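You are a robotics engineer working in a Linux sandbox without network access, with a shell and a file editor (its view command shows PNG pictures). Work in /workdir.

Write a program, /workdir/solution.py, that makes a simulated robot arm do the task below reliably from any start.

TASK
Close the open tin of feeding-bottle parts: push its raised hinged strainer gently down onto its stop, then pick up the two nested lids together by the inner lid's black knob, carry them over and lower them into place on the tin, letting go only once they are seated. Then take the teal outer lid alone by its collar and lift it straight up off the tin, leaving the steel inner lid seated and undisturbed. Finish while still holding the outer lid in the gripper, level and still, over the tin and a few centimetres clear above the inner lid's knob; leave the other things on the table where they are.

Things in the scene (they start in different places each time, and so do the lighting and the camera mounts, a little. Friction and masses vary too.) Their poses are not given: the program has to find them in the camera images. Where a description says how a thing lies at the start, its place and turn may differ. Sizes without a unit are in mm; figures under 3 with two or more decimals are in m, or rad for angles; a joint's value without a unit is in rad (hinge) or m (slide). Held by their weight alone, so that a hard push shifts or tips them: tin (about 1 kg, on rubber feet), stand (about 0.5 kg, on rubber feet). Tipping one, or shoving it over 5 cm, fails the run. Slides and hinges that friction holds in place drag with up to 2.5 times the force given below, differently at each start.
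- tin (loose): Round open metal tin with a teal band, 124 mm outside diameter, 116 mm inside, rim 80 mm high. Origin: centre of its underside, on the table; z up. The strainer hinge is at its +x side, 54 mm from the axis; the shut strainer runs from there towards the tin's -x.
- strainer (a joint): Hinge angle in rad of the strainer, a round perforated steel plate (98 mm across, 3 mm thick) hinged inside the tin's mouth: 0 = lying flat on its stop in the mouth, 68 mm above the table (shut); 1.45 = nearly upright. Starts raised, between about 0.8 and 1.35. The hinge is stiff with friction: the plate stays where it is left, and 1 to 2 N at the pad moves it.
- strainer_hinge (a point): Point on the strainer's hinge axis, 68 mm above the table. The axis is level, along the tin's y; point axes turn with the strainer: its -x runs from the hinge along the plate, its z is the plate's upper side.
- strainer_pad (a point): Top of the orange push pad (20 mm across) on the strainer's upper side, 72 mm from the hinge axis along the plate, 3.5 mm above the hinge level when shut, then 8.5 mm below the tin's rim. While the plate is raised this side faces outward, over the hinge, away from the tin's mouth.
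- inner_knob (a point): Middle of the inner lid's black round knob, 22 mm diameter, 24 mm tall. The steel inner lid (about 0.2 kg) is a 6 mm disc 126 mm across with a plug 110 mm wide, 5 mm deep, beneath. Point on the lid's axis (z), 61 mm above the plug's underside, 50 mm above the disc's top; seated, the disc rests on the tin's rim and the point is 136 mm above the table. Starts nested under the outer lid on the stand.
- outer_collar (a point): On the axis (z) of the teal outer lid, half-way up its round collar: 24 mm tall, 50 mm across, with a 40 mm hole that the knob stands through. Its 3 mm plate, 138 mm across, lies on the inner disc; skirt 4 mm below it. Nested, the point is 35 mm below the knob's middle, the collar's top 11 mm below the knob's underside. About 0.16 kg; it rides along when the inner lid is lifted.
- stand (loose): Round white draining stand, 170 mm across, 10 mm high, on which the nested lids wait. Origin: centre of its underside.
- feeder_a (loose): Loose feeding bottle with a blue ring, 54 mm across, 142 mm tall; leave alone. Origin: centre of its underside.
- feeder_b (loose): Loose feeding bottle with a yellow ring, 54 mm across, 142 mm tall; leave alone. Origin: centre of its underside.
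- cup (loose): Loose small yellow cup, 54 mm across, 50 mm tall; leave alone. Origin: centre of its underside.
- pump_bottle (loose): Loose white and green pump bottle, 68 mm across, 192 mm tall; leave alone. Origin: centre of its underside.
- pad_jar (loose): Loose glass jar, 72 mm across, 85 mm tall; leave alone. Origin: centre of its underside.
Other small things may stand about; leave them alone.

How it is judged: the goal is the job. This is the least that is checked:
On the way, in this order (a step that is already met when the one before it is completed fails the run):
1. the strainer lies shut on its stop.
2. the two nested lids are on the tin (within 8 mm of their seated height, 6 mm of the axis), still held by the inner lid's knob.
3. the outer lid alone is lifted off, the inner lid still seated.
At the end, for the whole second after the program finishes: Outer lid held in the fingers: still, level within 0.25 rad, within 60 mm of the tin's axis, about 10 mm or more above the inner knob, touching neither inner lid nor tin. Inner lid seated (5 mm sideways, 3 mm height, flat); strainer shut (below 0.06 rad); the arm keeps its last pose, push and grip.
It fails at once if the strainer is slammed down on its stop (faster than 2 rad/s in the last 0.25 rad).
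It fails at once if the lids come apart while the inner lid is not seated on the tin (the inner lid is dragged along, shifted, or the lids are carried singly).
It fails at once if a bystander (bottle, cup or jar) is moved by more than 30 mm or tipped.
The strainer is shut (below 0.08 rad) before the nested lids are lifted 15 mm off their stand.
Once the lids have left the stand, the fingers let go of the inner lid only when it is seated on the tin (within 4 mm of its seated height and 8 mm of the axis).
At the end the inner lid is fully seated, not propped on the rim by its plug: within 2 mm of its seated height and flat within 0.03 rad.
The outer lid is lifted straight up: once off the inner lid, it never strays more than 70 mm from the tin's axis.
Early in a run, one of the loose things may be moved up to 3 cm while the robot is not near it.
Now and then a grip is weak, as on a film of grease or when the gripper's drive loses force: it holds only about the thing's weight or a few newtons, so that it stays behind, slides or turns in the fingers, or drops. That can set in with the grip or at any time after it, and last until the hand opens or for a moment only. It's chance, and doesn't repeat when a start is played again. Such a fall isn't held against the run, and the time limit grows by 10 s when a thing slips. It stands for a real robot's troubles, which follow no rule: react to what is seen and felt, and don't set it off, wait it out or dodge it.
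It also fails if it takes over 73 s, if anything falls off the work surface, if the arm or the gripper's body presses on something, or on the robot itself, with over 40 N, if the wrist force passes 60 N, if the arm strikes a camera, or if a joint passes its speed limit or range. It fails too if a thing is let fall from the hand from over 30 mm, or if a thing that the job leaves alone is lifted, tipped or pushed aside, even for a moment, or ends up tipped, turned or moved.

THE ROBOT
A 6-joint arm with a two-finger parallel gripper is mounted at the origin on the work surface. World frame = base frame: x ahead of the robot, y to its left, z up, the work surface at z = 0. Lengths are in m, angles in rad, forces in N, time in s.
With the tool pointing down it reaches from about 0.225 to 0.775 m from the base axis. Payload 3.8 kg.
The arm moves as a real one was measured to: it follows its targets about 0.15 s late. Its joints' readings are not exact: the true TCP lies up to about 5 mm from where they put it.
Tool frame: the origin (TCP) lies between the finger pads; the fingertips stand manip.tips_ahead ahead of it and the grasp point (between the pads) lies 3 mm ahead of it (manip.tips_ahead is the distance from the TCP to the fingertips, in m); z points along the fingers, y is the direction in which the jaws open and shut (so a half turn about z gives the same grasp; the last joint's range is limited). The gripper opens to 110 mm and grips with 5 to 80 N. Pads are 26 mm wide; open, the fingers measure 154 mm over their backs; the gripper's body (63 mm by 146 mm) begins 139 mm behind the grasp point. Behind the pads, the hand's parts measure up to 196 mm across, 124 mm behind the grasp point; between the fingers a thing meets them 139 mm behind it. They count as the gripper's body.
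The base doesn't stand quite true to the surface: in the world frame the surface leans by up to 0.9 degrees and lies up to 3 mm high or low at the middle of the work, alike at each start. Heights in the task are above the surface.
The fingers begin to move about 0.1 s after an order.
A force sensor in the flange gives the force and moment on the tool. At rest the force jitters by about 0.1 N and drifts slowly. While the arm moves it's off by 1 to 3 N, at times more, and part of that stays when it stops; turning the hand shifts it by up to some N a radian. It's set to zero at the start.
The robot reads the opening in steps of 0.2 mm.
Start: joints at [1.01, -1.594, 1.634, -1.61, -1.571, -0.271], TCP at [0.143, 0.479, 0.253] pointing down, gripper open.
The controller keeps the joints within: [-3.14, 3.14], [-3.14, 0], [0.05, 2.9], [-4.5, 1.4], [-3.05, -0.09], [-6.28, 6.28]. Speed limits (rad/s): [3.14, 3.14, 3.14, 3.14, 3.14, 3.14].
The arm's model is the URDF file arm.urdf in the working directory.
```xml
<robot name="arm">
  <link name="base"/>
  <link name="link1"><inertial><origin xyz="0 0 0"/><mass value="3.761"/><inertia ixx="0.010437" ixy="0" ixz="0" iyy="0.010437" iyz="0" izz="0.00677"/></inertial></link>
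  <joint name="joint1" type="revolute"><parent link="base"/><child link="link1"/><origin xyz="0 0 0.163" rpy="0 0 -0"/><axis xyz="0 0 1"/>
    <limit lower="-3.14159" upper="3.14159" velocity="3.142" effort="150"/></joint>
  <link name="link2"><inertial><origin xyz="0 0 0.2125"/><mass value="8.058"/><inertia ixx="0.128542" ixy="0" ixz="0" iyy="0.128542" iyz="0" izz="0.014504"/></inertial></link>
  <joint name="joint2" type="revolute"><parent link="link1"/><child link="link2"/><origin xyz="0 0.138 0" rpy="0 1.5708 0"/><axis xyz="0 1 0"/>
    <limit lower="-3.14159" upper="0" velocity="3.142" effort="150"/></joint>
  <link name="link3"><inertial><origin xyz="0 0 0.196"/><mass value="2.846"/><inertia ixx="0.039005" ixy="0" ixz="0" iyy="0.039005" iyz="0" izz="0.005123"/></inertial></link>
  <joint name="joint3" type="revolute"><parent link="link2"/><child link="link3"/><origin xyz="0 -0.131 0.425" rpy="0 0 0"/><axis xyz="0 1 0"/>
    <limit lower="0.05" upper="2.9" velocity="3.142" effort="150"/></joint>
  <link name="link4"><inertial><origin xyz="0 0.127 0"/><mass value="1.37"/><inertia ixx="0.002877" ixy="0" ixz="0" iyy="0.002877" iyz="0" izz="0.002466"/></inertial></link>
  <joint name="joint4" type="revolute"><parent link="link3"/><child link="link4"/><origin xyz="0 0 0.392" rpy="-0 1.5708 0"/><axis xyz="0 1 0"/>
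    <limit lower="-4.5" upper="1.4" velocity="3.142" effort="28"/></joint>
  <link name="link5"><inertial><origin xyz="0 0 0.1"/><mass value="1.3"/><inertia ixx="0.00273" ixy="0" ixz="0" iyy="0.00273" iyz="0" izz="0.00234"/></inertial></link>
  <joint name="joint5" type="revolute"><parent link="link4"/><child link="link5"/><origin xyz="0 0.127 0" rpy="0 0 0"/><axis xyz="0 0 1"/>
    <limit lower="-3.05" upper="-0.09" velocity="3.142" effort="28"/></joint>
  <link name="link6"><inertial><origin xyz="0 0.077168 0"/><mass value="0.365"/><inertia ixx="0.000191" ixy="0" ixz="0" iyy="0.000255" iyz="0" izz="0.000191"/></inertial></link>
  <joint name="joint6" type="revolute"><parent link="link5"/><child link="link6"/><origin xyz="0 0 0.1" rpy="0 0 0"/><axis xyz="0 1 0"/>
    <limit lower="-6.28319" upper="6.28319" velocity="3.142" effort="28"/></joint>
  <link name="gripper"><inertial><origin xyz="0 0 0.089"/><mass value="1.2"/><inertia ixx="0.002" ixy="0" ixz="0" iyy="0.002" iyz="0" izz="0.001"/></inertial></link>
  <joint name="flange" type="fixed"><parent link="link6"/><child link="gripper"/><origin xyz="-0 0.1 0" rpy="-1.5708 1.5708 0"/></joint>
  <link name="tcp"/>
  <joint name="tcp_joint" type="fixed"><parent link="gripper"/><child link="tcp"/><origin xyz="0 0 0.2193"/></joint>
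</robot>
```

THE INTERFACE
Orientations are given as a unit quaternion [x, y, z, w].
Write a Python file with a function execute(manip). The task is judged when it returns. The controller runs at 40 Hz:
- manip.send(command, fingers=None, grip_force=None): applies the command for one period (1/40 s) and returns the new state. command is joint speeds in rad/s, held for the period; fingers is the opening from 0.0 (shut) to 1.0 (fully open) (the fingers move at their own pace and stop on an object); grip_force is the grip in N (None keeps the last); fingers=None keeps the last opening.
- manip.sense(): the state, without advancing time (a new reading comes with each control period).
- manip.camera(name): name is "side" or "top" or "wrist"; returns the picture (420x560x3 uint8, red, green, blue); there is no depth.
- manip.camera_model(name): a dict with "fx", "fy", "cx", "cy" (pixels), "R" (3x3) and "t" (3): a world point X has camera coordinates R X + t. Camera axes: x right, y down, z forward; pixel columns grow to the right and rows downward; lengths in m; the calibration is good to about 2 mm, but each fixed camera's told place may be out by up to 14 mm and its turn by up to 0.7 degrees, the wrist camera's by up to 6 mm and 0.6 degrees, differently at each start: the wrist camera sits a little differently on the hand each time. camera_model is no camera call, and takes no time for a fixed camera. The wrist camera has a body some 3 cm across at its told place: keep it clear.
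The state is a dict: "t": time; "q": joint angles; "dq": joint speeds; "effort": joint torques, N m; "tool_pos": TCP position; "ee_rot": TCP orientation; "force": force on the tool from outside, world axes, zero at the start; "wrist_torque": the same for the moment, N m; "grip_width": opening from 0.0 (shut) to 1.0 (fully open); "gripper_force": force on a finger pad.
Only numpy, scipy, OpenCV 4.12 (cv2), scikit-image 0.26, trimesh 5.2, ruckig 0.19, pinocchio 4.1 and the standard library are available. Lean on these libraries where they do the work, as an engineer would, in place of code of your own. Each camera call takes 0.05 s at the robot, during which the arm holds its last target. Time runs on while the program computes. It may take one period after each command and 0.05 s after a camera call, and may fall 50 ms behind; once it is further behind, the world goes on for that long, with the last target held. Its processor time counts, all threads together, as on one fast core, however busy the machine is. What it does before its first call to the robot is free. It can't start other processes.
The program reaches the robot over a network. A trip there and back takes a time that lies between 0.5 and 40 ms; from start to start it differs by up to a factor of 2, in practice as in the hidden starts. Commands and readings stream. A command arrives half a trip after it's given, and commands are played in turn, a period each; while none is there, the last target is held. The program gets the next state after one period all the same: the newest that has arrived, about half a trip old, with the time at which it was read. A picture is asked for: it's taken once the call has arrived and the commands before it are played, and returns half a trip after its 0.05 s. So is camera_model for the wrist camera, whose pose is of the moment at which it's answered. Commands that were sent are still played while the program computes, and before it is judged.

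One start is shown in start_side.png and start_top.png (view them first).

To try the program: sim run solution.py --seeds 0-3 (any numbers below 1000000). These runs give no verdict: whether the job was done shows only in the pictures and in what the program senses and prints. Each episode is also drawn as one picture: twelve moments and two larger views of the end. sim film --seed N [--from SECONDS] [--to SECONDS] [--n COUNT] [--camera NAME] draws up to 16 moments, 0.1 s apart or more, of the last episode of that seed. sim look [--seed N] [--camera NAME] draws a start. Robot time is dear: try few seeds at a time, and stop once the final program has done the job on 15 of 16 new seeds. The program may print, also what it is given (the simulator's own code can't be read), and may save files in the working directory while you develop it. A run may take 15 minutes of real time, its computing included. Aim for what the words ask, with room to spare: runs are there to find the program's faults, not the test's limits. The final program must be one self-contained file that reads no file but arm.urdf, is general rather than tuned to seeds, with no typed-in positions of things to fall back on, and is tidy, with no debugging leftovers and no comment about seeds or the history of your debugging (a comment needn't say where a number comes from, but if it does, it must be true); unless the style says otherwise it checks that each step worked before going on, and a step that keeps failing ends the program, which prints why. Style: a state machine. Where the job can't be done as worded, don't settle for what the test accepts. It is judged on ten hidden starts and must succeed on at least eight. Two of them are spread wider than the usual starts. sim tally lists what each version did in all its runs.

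View /workdir/start_side.png

View /workdir/start_top.png

```bash
cd /workdir; ls -la; sim --help; nproc; python3 --version
```

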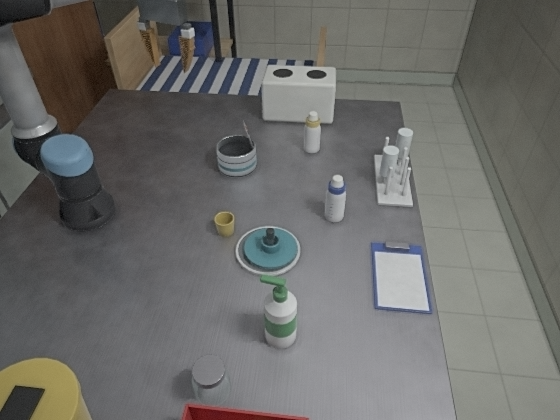

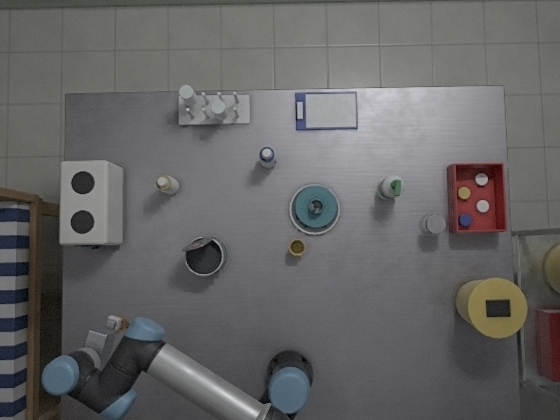

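```text
total 584
drwxr-xr-x  3 agent agent   4096 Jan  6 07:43 .
drwxr-xr-x 23 root  root    4096 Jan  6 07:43 ..
-rw-r--r--  1 agent agent   2853 Jan  1  1970 arm.urdf
drwxr-xr-x  2 agent agent   4096 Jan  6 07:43 pics
-rw-r--r--  1 agent agent 292868 Jan  1  1970 start_side.png
-rw-r--r--  1 agent agent 285792 Jan  1  1970 start_top.png
usage: sim [-h] {run,look,film,tally} ...

positional arguments:
  {run,look,film,tally}

options:
  -h, --help            show this help message and exit
4
Python 3.13.15
```

```bash
cd /workdir; for c in run look film tally; do sim $c --help; done; ls pics; for s in 0 1 2 3 4 5; do sim look --seed $s; done; sim look --seed 0 --camera wrist
```

```text
usage: sim run [-h] [--seeds SEEDS] [--film] program

positional arguments:
  program

options:
  -h, --help     show this help message and exit
  --seeds SEEDS
  --film
usage: sim look [-h] [--seed SEED] [--camera CAMERA]

options:
  -h, --help       show this help message and exit
  --seed SEED
  --camera CAMERA
usage: sim film [-h] [--seed SEED] [--from START] [--to STOP] [--n N]
                [--camera CAMERA]

options:
  -h, --help       show this help message and exit
  --seed SEED
  --from START
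  --to STOP
  --n N
  --camera CAMERA
usage: sim tally [-h] [program]

positional arguments:
  program

options:
  -h, --help  show this help message and exit
picture: /workdir/pics/look_1.png
picture: /workdir/pics/look_2.png
picture: /workdir/pics/look_3.png
picture: /workdir/pics/look_4.png
picture: /workdir/pics/look_5.png
picture: /workdir/pics/look_6.png
picture: /workdir/pics/look_7.png
```

```bash
cd /workdir; python3 -c "
import cv2
for i in range(1,8): print(cv2.imread(f'pics/look_{i}.png').shape)"
```

View /workdir/pics/look_1.png

View /workdir/pics/look_7.png

```text
(420, 560, 3)
(420, 560, 3)
(420, 560, 3)
(420, 560, 3)
(420, 560, 3)
(420, 560, 3)
(420, 560, 3)
```

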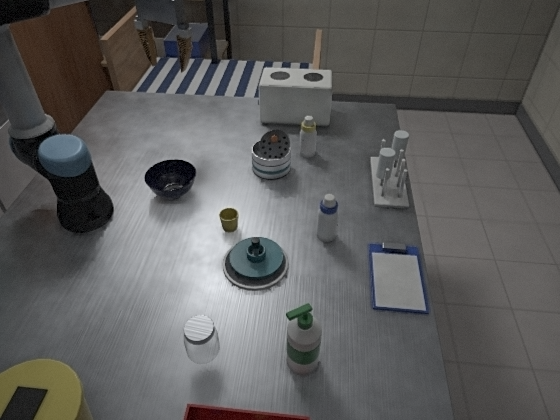

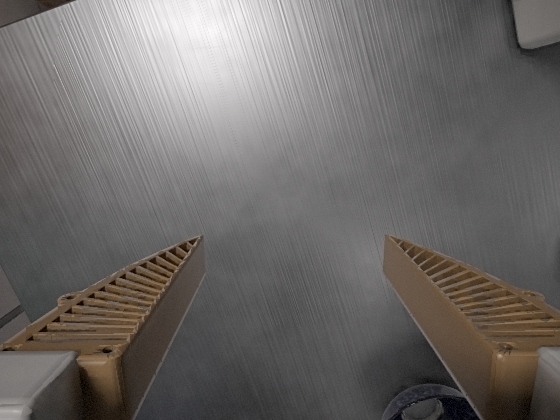

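```bash
cd /workdir; mkdir -p d; for s in $(seq 0 23); do for c in top side; do f=$(sim look --seed $s --camera $c | sed 's/picture: //'); cp $f d/look_${c}_$s.png; done; done
python3 -c "
import cv2,numpy as np
for c in ['top','side']:
  for k in range(2):
    ims=[cv2.imread(f'd/look_{c}_{s}.png') for s in range(12*k,12*k+12)]
    cv2.imwrite(f'd/m_{c}{k}.png',np.vstack([np.hstack(ims[i*3:i*3+3]) for i in range(4)]))
"
```

View /workdir/d/m_top0.png

View /workdir/d/m_top1.png

View /workdir/d/m_side0.png

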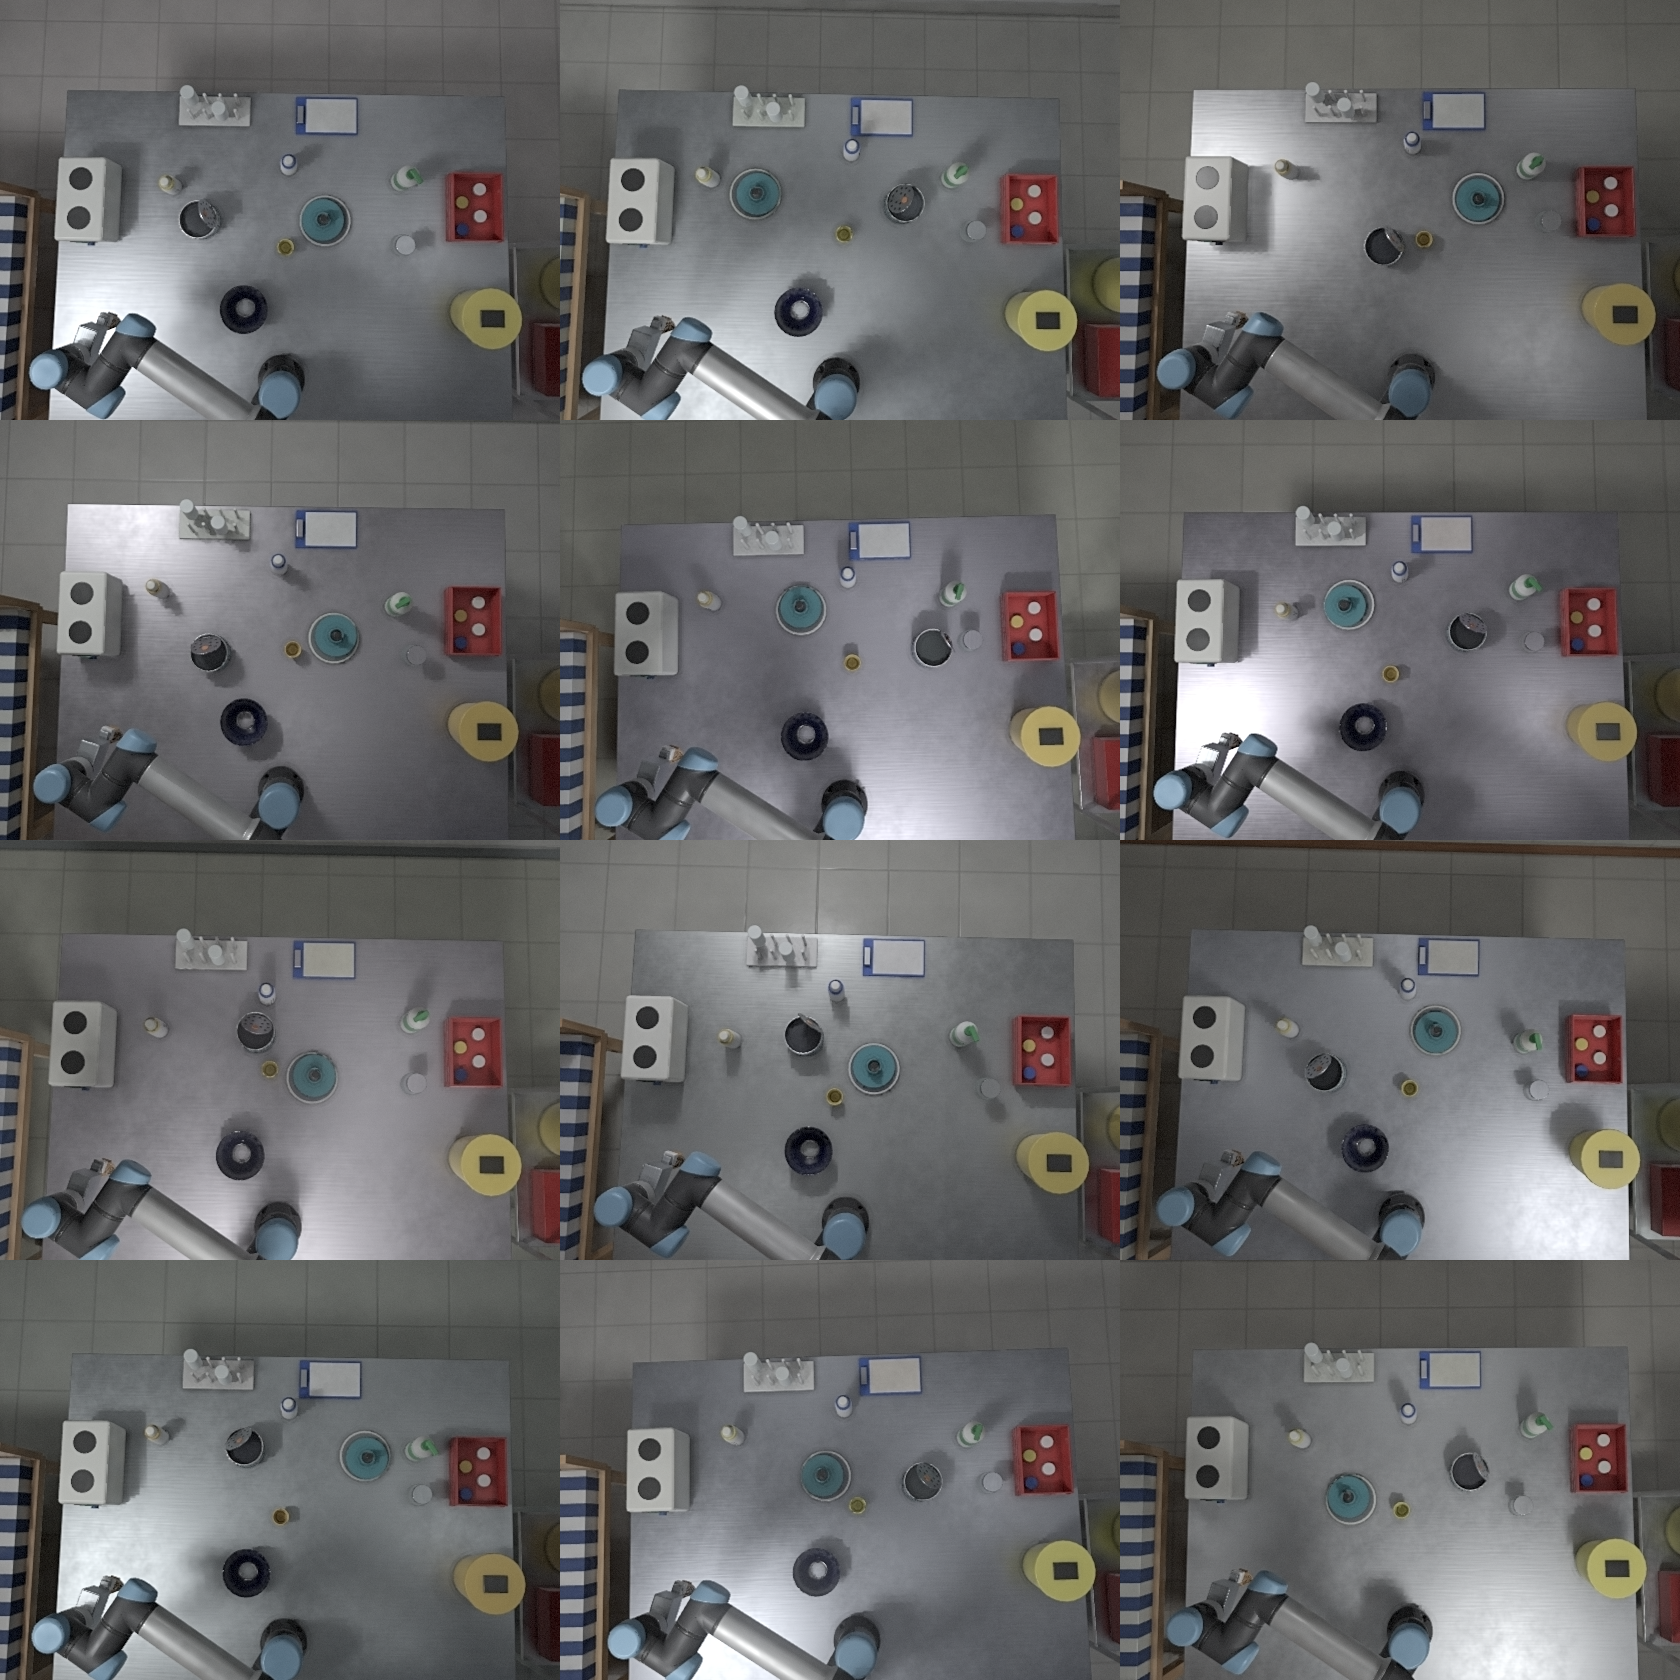

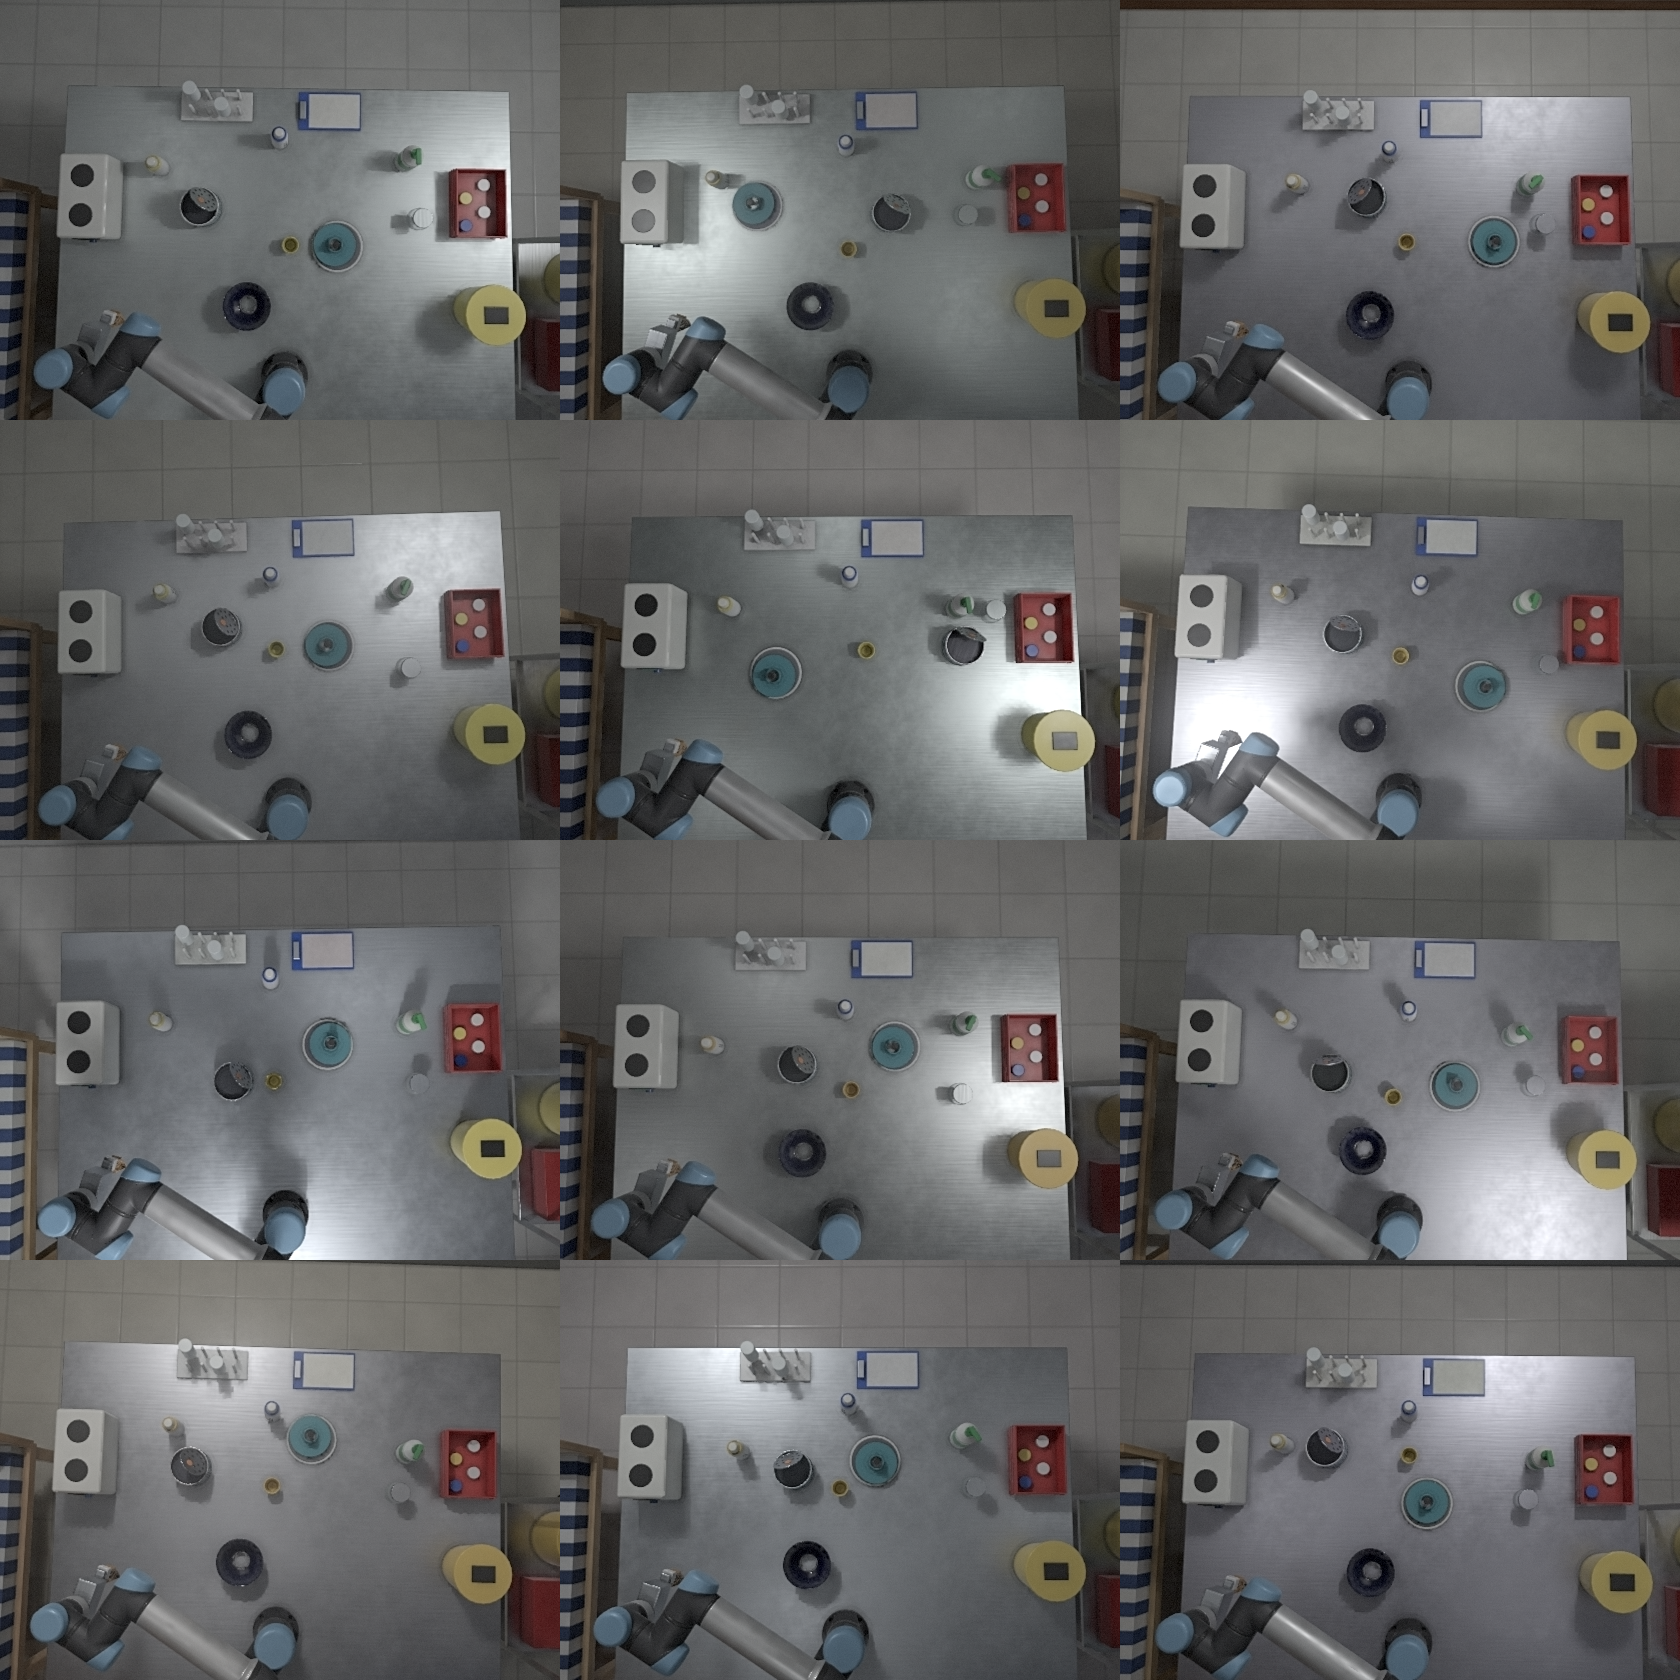

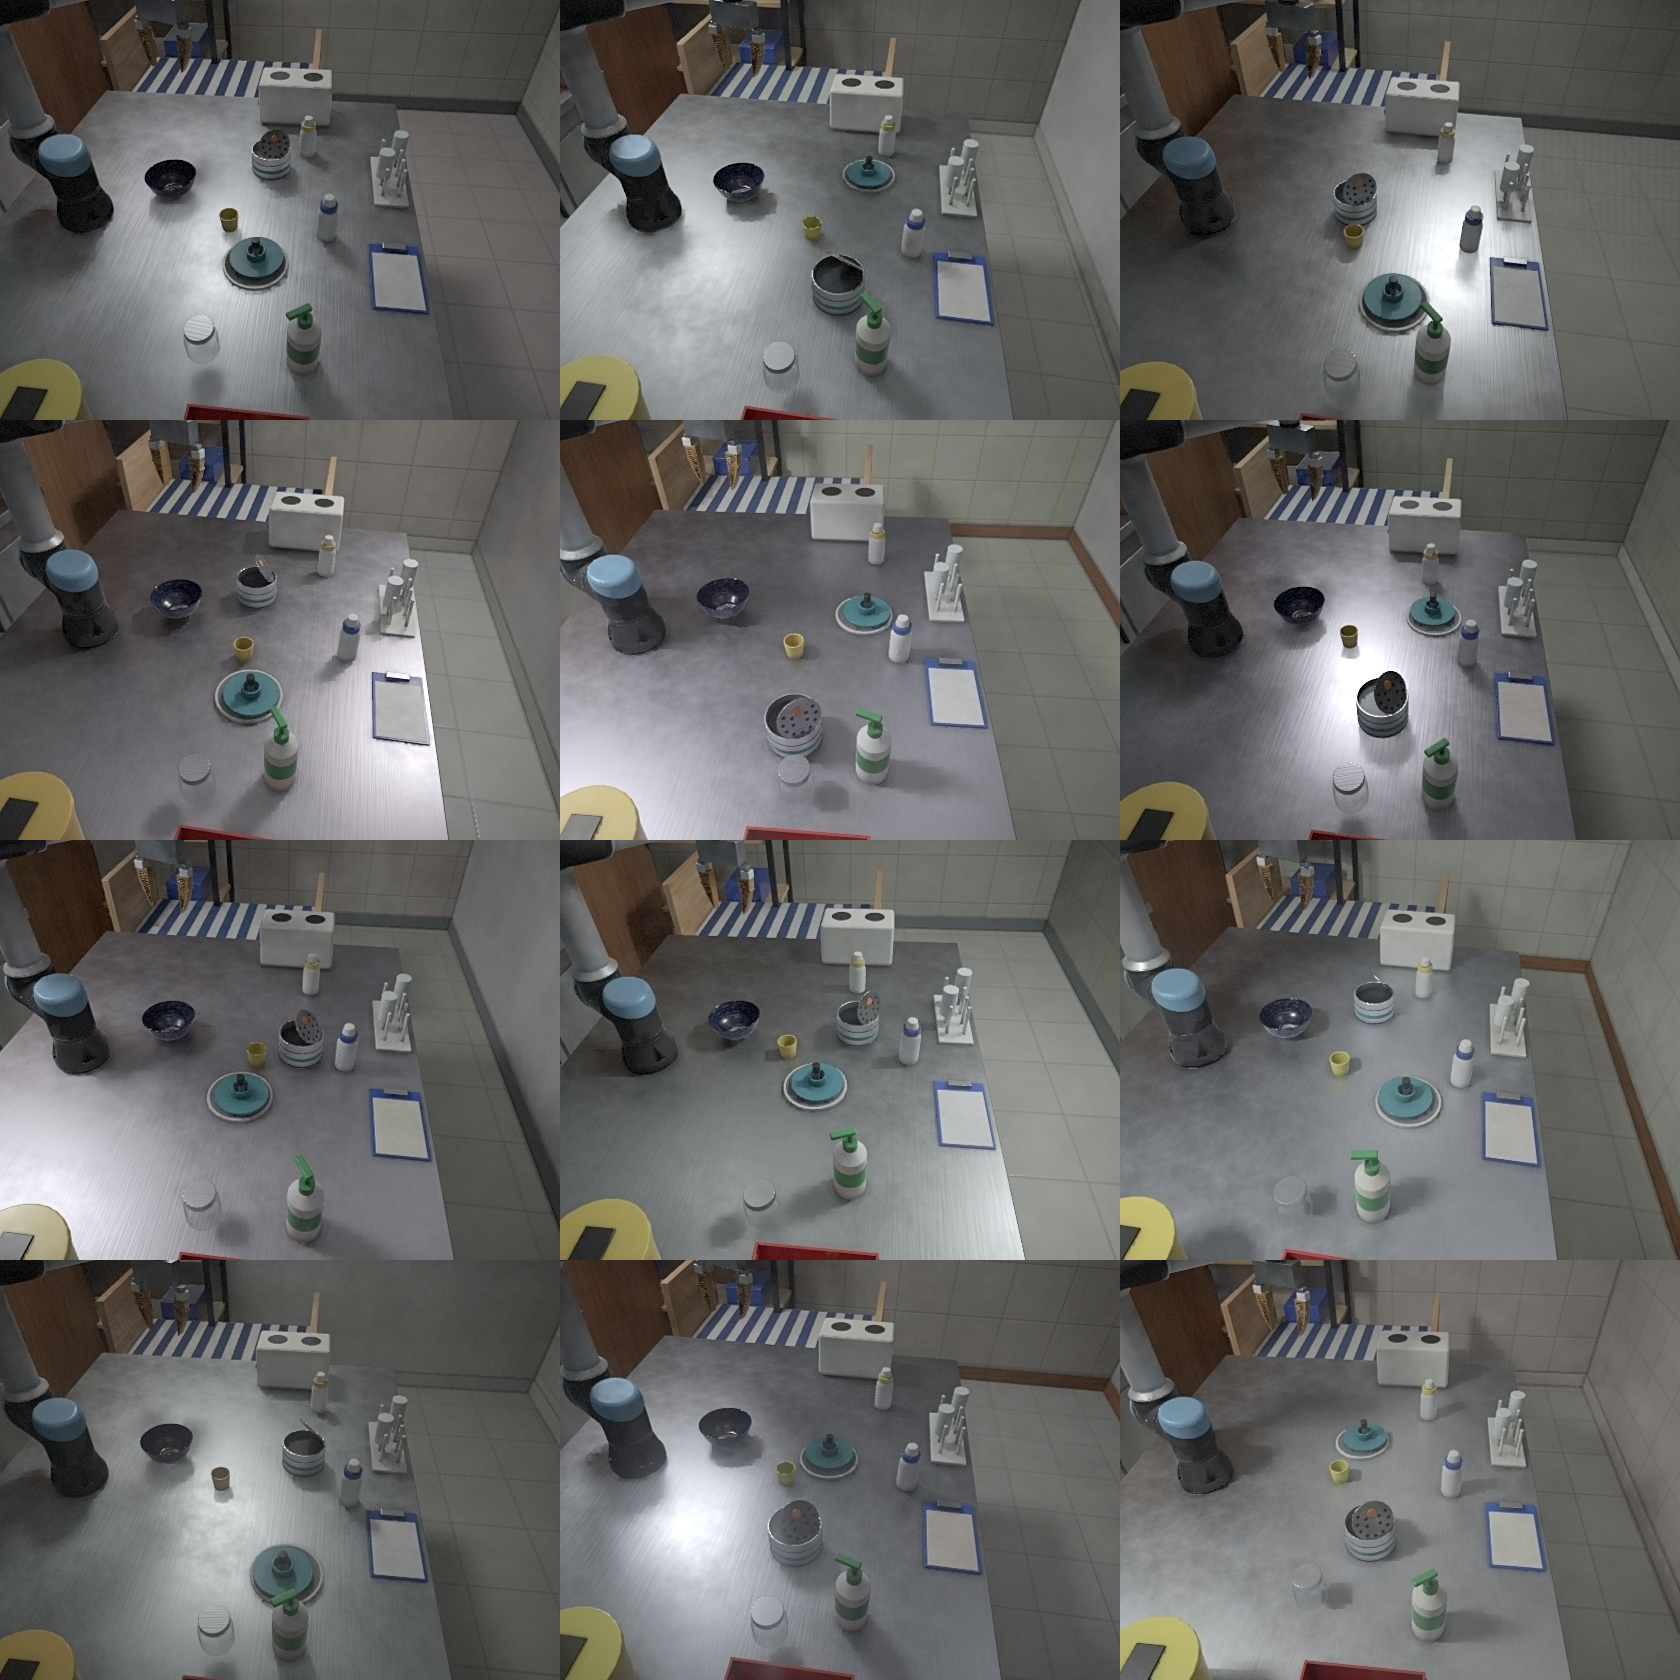

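```bash
cd /workdir; cat > probe0.py <<'E'
import numpy as np, pickle
from scipy.spatial.transform import Rotation as Ro
np.set_printoptions(precision=4,suppress=True)
def execute(m):
    s=m.sense(); print(s); print('tips',m.tips_ahead, [a for a in dir(m) if a[0]!='_'])
    out={'s':s}
    for c in ['top','side','wrist']:
        k=m.camera_model(c); out[c]=k; R=np.array(k['R']);t=np.array(k['t'])
        print(c,k,-R.T@t, m.sense()['t'])
    Rt=Ro.from_quat(s['ee_rot']).as_matrix()
    print('cam in tool',Rt.T@(-R.T@t-s['tool_pos']),Rt.T@R.T)
    pickle.dump(out,open('d/p0.pkl','wb'))
E
sim run probe0.py --seeds 0; ls d/*.pkl
```

```text
seed 0: ran (1.3 s)
  peaks (forces smoothed over 0.04 s; joint_speed as a share of its limit): {'wrist_N': 0.03, 'joint_speed': 0.0}
  printed:
    {'t': 0.0, 'q': array([ 1.0097, -1.5943,  1.6338, -1.6103, -1.5708, -0.2713]), 'dq': array([ 0.0005, -0.0001, -0.0007, -0.0008, -0.0006, -0.0002]), 'effort': array([  0.3688, -23.6434, -24.5199,  -2.8078,   0.0297,   0.0102]), 'tool_pos': array([0.1429, 0.4791, 0.2531]), 'ee_rot': array([-0.5976,  0.8018, -0.    , -0.    ]), 'force': array([0., 0., 0.]), 'wrist_torque': array([-0.    , -0.0004,  0.0002]), 'gripper_force': 0.0, 'grip_width': 1.0005067873303168}
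    tips 0.022 ['PlanningError', 'camera', 'camera_model', 'send', 'sense', 'tips_ahead']
    top {'fx': 517.3107929827895, 'fy': 517.3107929827895, 'cx': 289.2503983742933, 'cy': 206.7156524796379, 'R': array([[ 0.0054, -1.    ,  0.0022],
           [-0.9949, -0.0056, -0.1007],
           [ 0.1007, -0.0017, -0.9949]]), 't': array([-0.0221,  0.5559,  1.6783])} [ 0.3842 -0.0162  1.7258] 0.0
    side {'fx': 442.60507445157504, 'fy': 442.60507445157504, 'cx': 274.29183959399955, 'cy': 204.30471453818396, 'R': array([[ 0.9938,  0.1115, -0.0044],
           [ 0.0708, -0.6601, -0.7478],
           [-0.0863,  0.7428, -0.6639]]), 't': array([-0.5377,  0.0235,  1.2831])} [ 0.6435 -0.8776  0.867 ] 0.0
    wrist {'fx': 376.50431392862964, 'fy': 376.50431392862964, 'cx': 283.33059762765185, 'cy': 209.61924024588325, 'R': array([[ 0.9586, -0.2849, -0.0004],
           [-0.2772, -0.9328,  0.2302],
           [-0.066 , -0.2206, -0.9731]]), 't': array([0.0046, 0.4561, 0.5731])} [0.1598 0.5532 0.4527] 0.0
    cam in tool [-0.0758  0.0049 -0.1996] [[-0.0009  0.9731  0.2302]
     [-1.     -0.0009  0.0002]
     [ 0.0004 -0.2302  0.9731]]
1 run
d/p0.pkl
```

```bash
cd /workdir; cat > t_coarse.py <<'E'
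import cv2,numpy as np,pickle
P=pickle.load(open('d/p0.pkl','rb'))
tin={0:(200,218),1:(345,203),2:(264,246),3:(210,233),4:(372,228),5:(348,212),6:(255,191),7:(244,195),8:(205,232),9:(244,187),10:(362,221),11:(350,211),12:(199,206),13:(332,212),14:(246,197),15:(221,207),16:(404,226),17:(222,214),18:(233,241),19:(237,224),20:(210,233),21:(190,206),22:(233,209),23:(205,187)}
ims=[]
for s,(u,v) in tin.items():
    im=cv2.imread(f'd/look_top_{s}.png'); ims.append(cv2.resize(im[v-35:v+35,u-35:u+35],None,fx=4,fy=4,interpolation=cv2.INTER_CUBIC))
cv2.imwrite('d/z.png',np.vstack([np.hstack(ims[i*6:i*6+6]) for i in range(4)]))
E
python3 t_coarse.py
```

View /workdir/d/z.png

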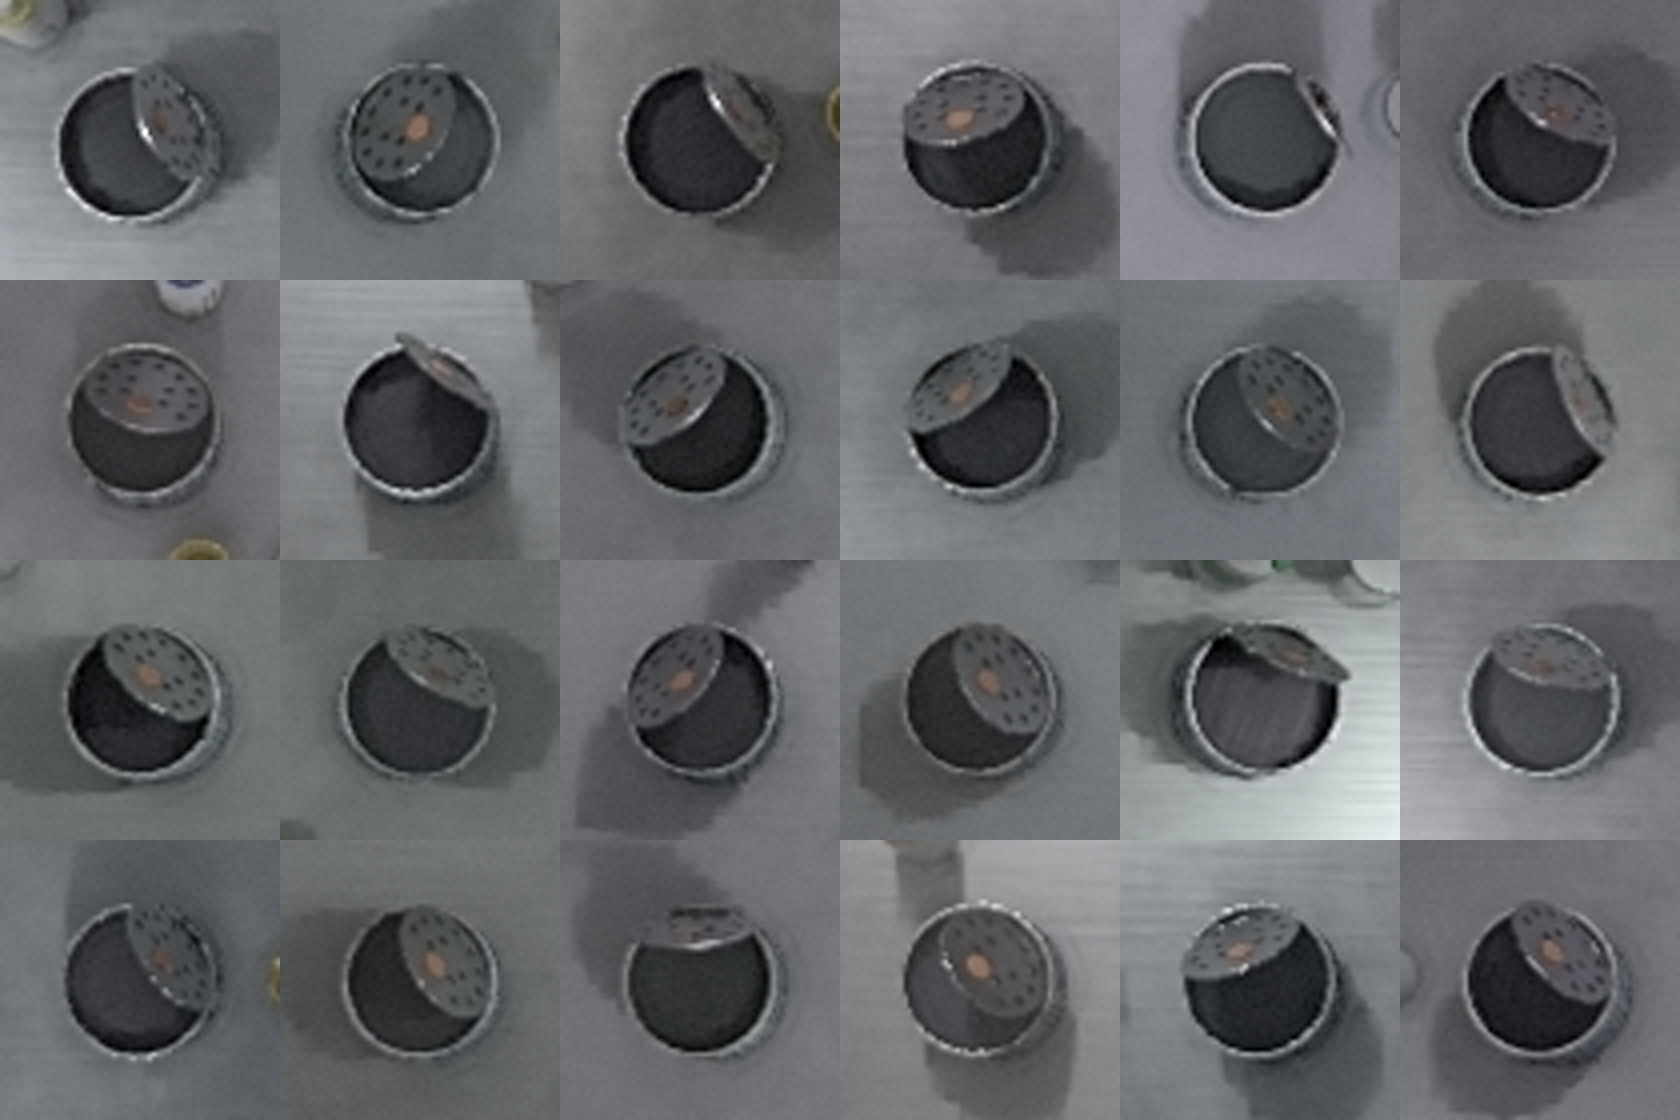

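```bash
cd /workdir; cat >> t_coarse.py <<'E'
import time
k=P['top'];R=k['R'];t=k['t'];K=np.array([[k['fx'],0,k['cx']],[0,k['fy'],k['cy']],[0,0,1]])
def plan(im,z,c=0.002):
    H=K@np.c_[R[:,0]*c,R[:,1]*c,R@[0.1,-0.65,z]+t]
    return cv2.warpPerspective(im,H,(int(.75/c),int(1.3/c)),flags=cv2.INTER_LINEAR|cv2.WARP_INVERSE_MAP),H
for s,(u,v) in tin.items():
    im=cv2.imread(f'd/look_top_{s}.png'); t0=time.time()
    g,H=plan(np.log(im.mean(2).astype(np.float32)+10),0.08)
    p=40;G=np.pad(g,p,mode='edge');h,w=g.shape;sc=np.zeros_like(g)
    def sh(r,a):
        dx,dy=int(round(r*np.cos(a)/2)),int(round(r*np.sin(a)/2));return G[p+dy:p+dy+h,p+dx:p+dx+w]
    for a in np.arange(40)*2*np.pi/40:
        m=sh(60,a); sc+=np.clip(np.minimum(m-sh(52,a),m-sh(67,a)+0.1),-.1,.3)/40/.3
    o=[]
    for i in range(2):
        y,x=np.unravel_index(sc.argmax(),sc.shape);q=H@[x,y,1];o.append((round(float(sc[y,x]),2),(q[:2]/q[2]-(u,v)).round(),round(.1+x*.002,3),round(-.65+y*.002,3)));cv2.circle(sc,(int(x),int(y)),20,-1,-1)
    b,H=plan(im,0.025); hsv=cv2.cvtColor(b,cv2.COLOR_BGR2HSV)
    m=cv2.inRange(hsv,(84,70,25),(100,255,255))
    f=cv2.blur(m.astype(np.float32)/255,(50,50)); y,x=np.unravel_index(f.argmax(),f.shape)
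    print(s,o,'lid',round(float(f.max()),2),np.median(hsv[y-25:y+25,x-25:x+25].reshape(-1,3),0),round(.1+x*.002,3),round(-.65+y*.002,3),round(time.time()-t0,3))
E
python3 t_coarse.py
```

```text
0 [(0.63, array([-3.,  1.]), np.float64(0.51), np.float64(0.274)), (0.39, array([43., 92.]), np.float64(0.226), np.float64(0.124))] lid 0.89 [ 96.  93. 100.] 0.516 -0.128 0.043
1 [(0.7, array([ 0., -1.]), np.float64(0.566), np.float64(-0.198)), (0.39, array([-107.,  110.]), np.float64(0.216), np.float64(0.14))] lid 0.85 [95. 91. 95.] 0.6 0.288 0.039
2 [(0.42, array([-1., -0.]), np.float64(0.426), np.float64(0.064)), (0.29, array([ 99., -53.]), np.float64(0.596), np.float64(-0.254))] lid 0.9 [95. 93. 92.] 0.582 -0.246 0.041
3 [(0.63, array([-2., -1.]), np.float64(0.468), np.float64(0.24)), (0.62, array([33., 69.]), np.float64(0.25), np.float64(0.124))] lid 0.9 [ 95.  91. 103.] 0.528 -0.172 0.038
4 [(0.69, array([ 1., -1.]), np.float64(0.486), np.float64(-0.286)), (0.44, array([-128.,   88.]), np.float64(0.206), np.float64(0.122))] lid 0.88 [ 96.  92. 107.] 0.622 0.144 0.038
5 [(0.76, array([-1., -1.]), np.float64(0.538), np.float64(-0.204)), (0.49, array([-106.,   95.]), np.float64(0.234), np.float64(0.126))] lid 0.88 [ 95.  90. 116.] 0.628 0.192 0.037
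6 [(0.62, array([-0., -0.]), np.float64(0.602), np.float64(0.092)), (0.32, array([-15., 125.]), np.float64(0.206), np.float64(0.132))] lid 0.73 [ 95.  74. 101.] 0.464 -0.1 0.038
7 [(0.54, array([-2., -1.]), np.float64(0.59), np.float64(0.132)), (0.4, array([  4., 116.]), np.float64(0.222), np.float64(0.108))] lid 0.9 [ 96.  93. 112.] 0.49 -0.1 0.038
8 [(0.61, array([-1.,  0.]), np.float64(0.468), np.float64(0.252)), (0.38, array([39., 77.]), np.float64(0.228), np.float64(0.12))] lid 0.86 [ 95.  87. 103.] 0.608 -0.104 0.039
9 [(0.6, array([-0., -1.]), np.float64(0.618), np.float64(0.128)), (0.51, array([  2., 126.]), np.float64(0.216), np.float64(0.116))] lid 0.88 [ 95.  92. 102.] 0.588 -0.274 0.038
10 [(0.71, array([1., 0.]), np.float64(0.506), np.float64(-0.254)), (0.38, array([-106.,   91.]), np.float64(0.22), np.float64(0.084))] lid 0.79 [95. 80. 91.] 0.53 0.072 0.038
11 [(0.6, array([0., 0.]), np.float64(0.538), np.float64(-0.214)), (0.24, array([-115.,   24.]), np.float64(0.458), np.float64(0.152))] lid 0.86 [ 95.  91. 105.] 0.458 0.182 0.039
12 [(0.67, array([-0., -1.]), np.float64(0.554), np.float64(0.27)), (0.3, array([ 47., 100.]), np.float64(0.236), np.float64(0.116))] lid 0.87 [ 96.  91. 100.] 0.43 -0.164 0.037
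13 [(0.53, array([-1., -0.]), np.float64(0.536), np.float64(-0.152)), (0.45, array([-83.,  94.]), np.float64(0.236), np.float64(0.106))] lid 0.03 [ 95.5  29.  106. ] 0.536 0.242 0.038
14 [(0.63, array([-1., -1.]), np.float64(0.586), np.float64(0.122)), (0.36, array([  4., 118.]), np.float64(0.208), np.float64(0.102))] lid 0.86 [ 95.  87. 104.] 0.444 -0.294 0.038
15 [(0.5, array([-1., -1.]), np.float64(0.552), np.float64(0.202)), (0.36, array([ 26., 107.]), np.float64(0.212), np.float64(0.11))] lid 0.64 [95. 72. 98.] 0.496 -0.138 0.038
16 [(0.28, array([ 1., -1.]), np.float64(0.494), np.float64(-0.388)), (0.28, array([-193.,   22.]), np.float64(0.418), np.float64(0.23))] lid 0.9 [95. 95. 93.] 0.394 0.228 0.039
17 [(0.75, array([-0., -1.]), np.float64(0.528), np.float64(0.196)), (0.35, array([20., 94.]), np.float64(0.23), np.float64(0.126))] lid 0.78 [ 96.  79. 107.] 0.364 -0.262 0.038
18 [(0.58, array([-2., -1.]), np.float64(0.442), np.float64(0.164)), (0.28, array([ 89., -41.]), np.float64(0.572), np.float64(-0.124))] lid 0.87 [ 96.  89. 113.] 0.568 -0.15 0.038
19 [(0.76, array([-1., -0.]), np.float64(0.496), np.float64(0.15)), (0.36, array([ 5., 89.]), np.float64(0.216), np.float64(0.128))] lid 0.83 [ 95.  85. 105.] 0.558 -0.16 0.038
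20 [(0.54, array([-0., -0.]), np.float64(0.466), np.float64(0.234)), (0.45, array([32., 78.]), np.float64(0.222), np.float64(0.128))] lid 0.53 [ 96.  71. 113.] 0.442 -0.158 0.037
21 [(0.64, array([-2., -1.]), np.float64(0.554), np.float64(0.304)), (0.36, array([49., 96.]), np.float64(0.25), np.float64(0.138))] lid 0.54 [ 95.  70. 116.] 0.654 -0.09 0.039
22 [(0.55, array([-2., -0.]), np.float64(0.544), np.float64(0.166)), (0.5, array([13., 95.]), np.float64(0.242), np.float64(0.116))] lid 0.89 [95. 93. 95.] 0.572 -0.106 0.038
23 [(0.77, array([-1., -1.]), np.float64(0.616), np.float64(0.254)), (0.31, array([ 45., 125.]), np.float64(0.218), np.float64(0.102))] lid 0.89 [95. 93. 97.] 0.442 -0.074 0.038
```

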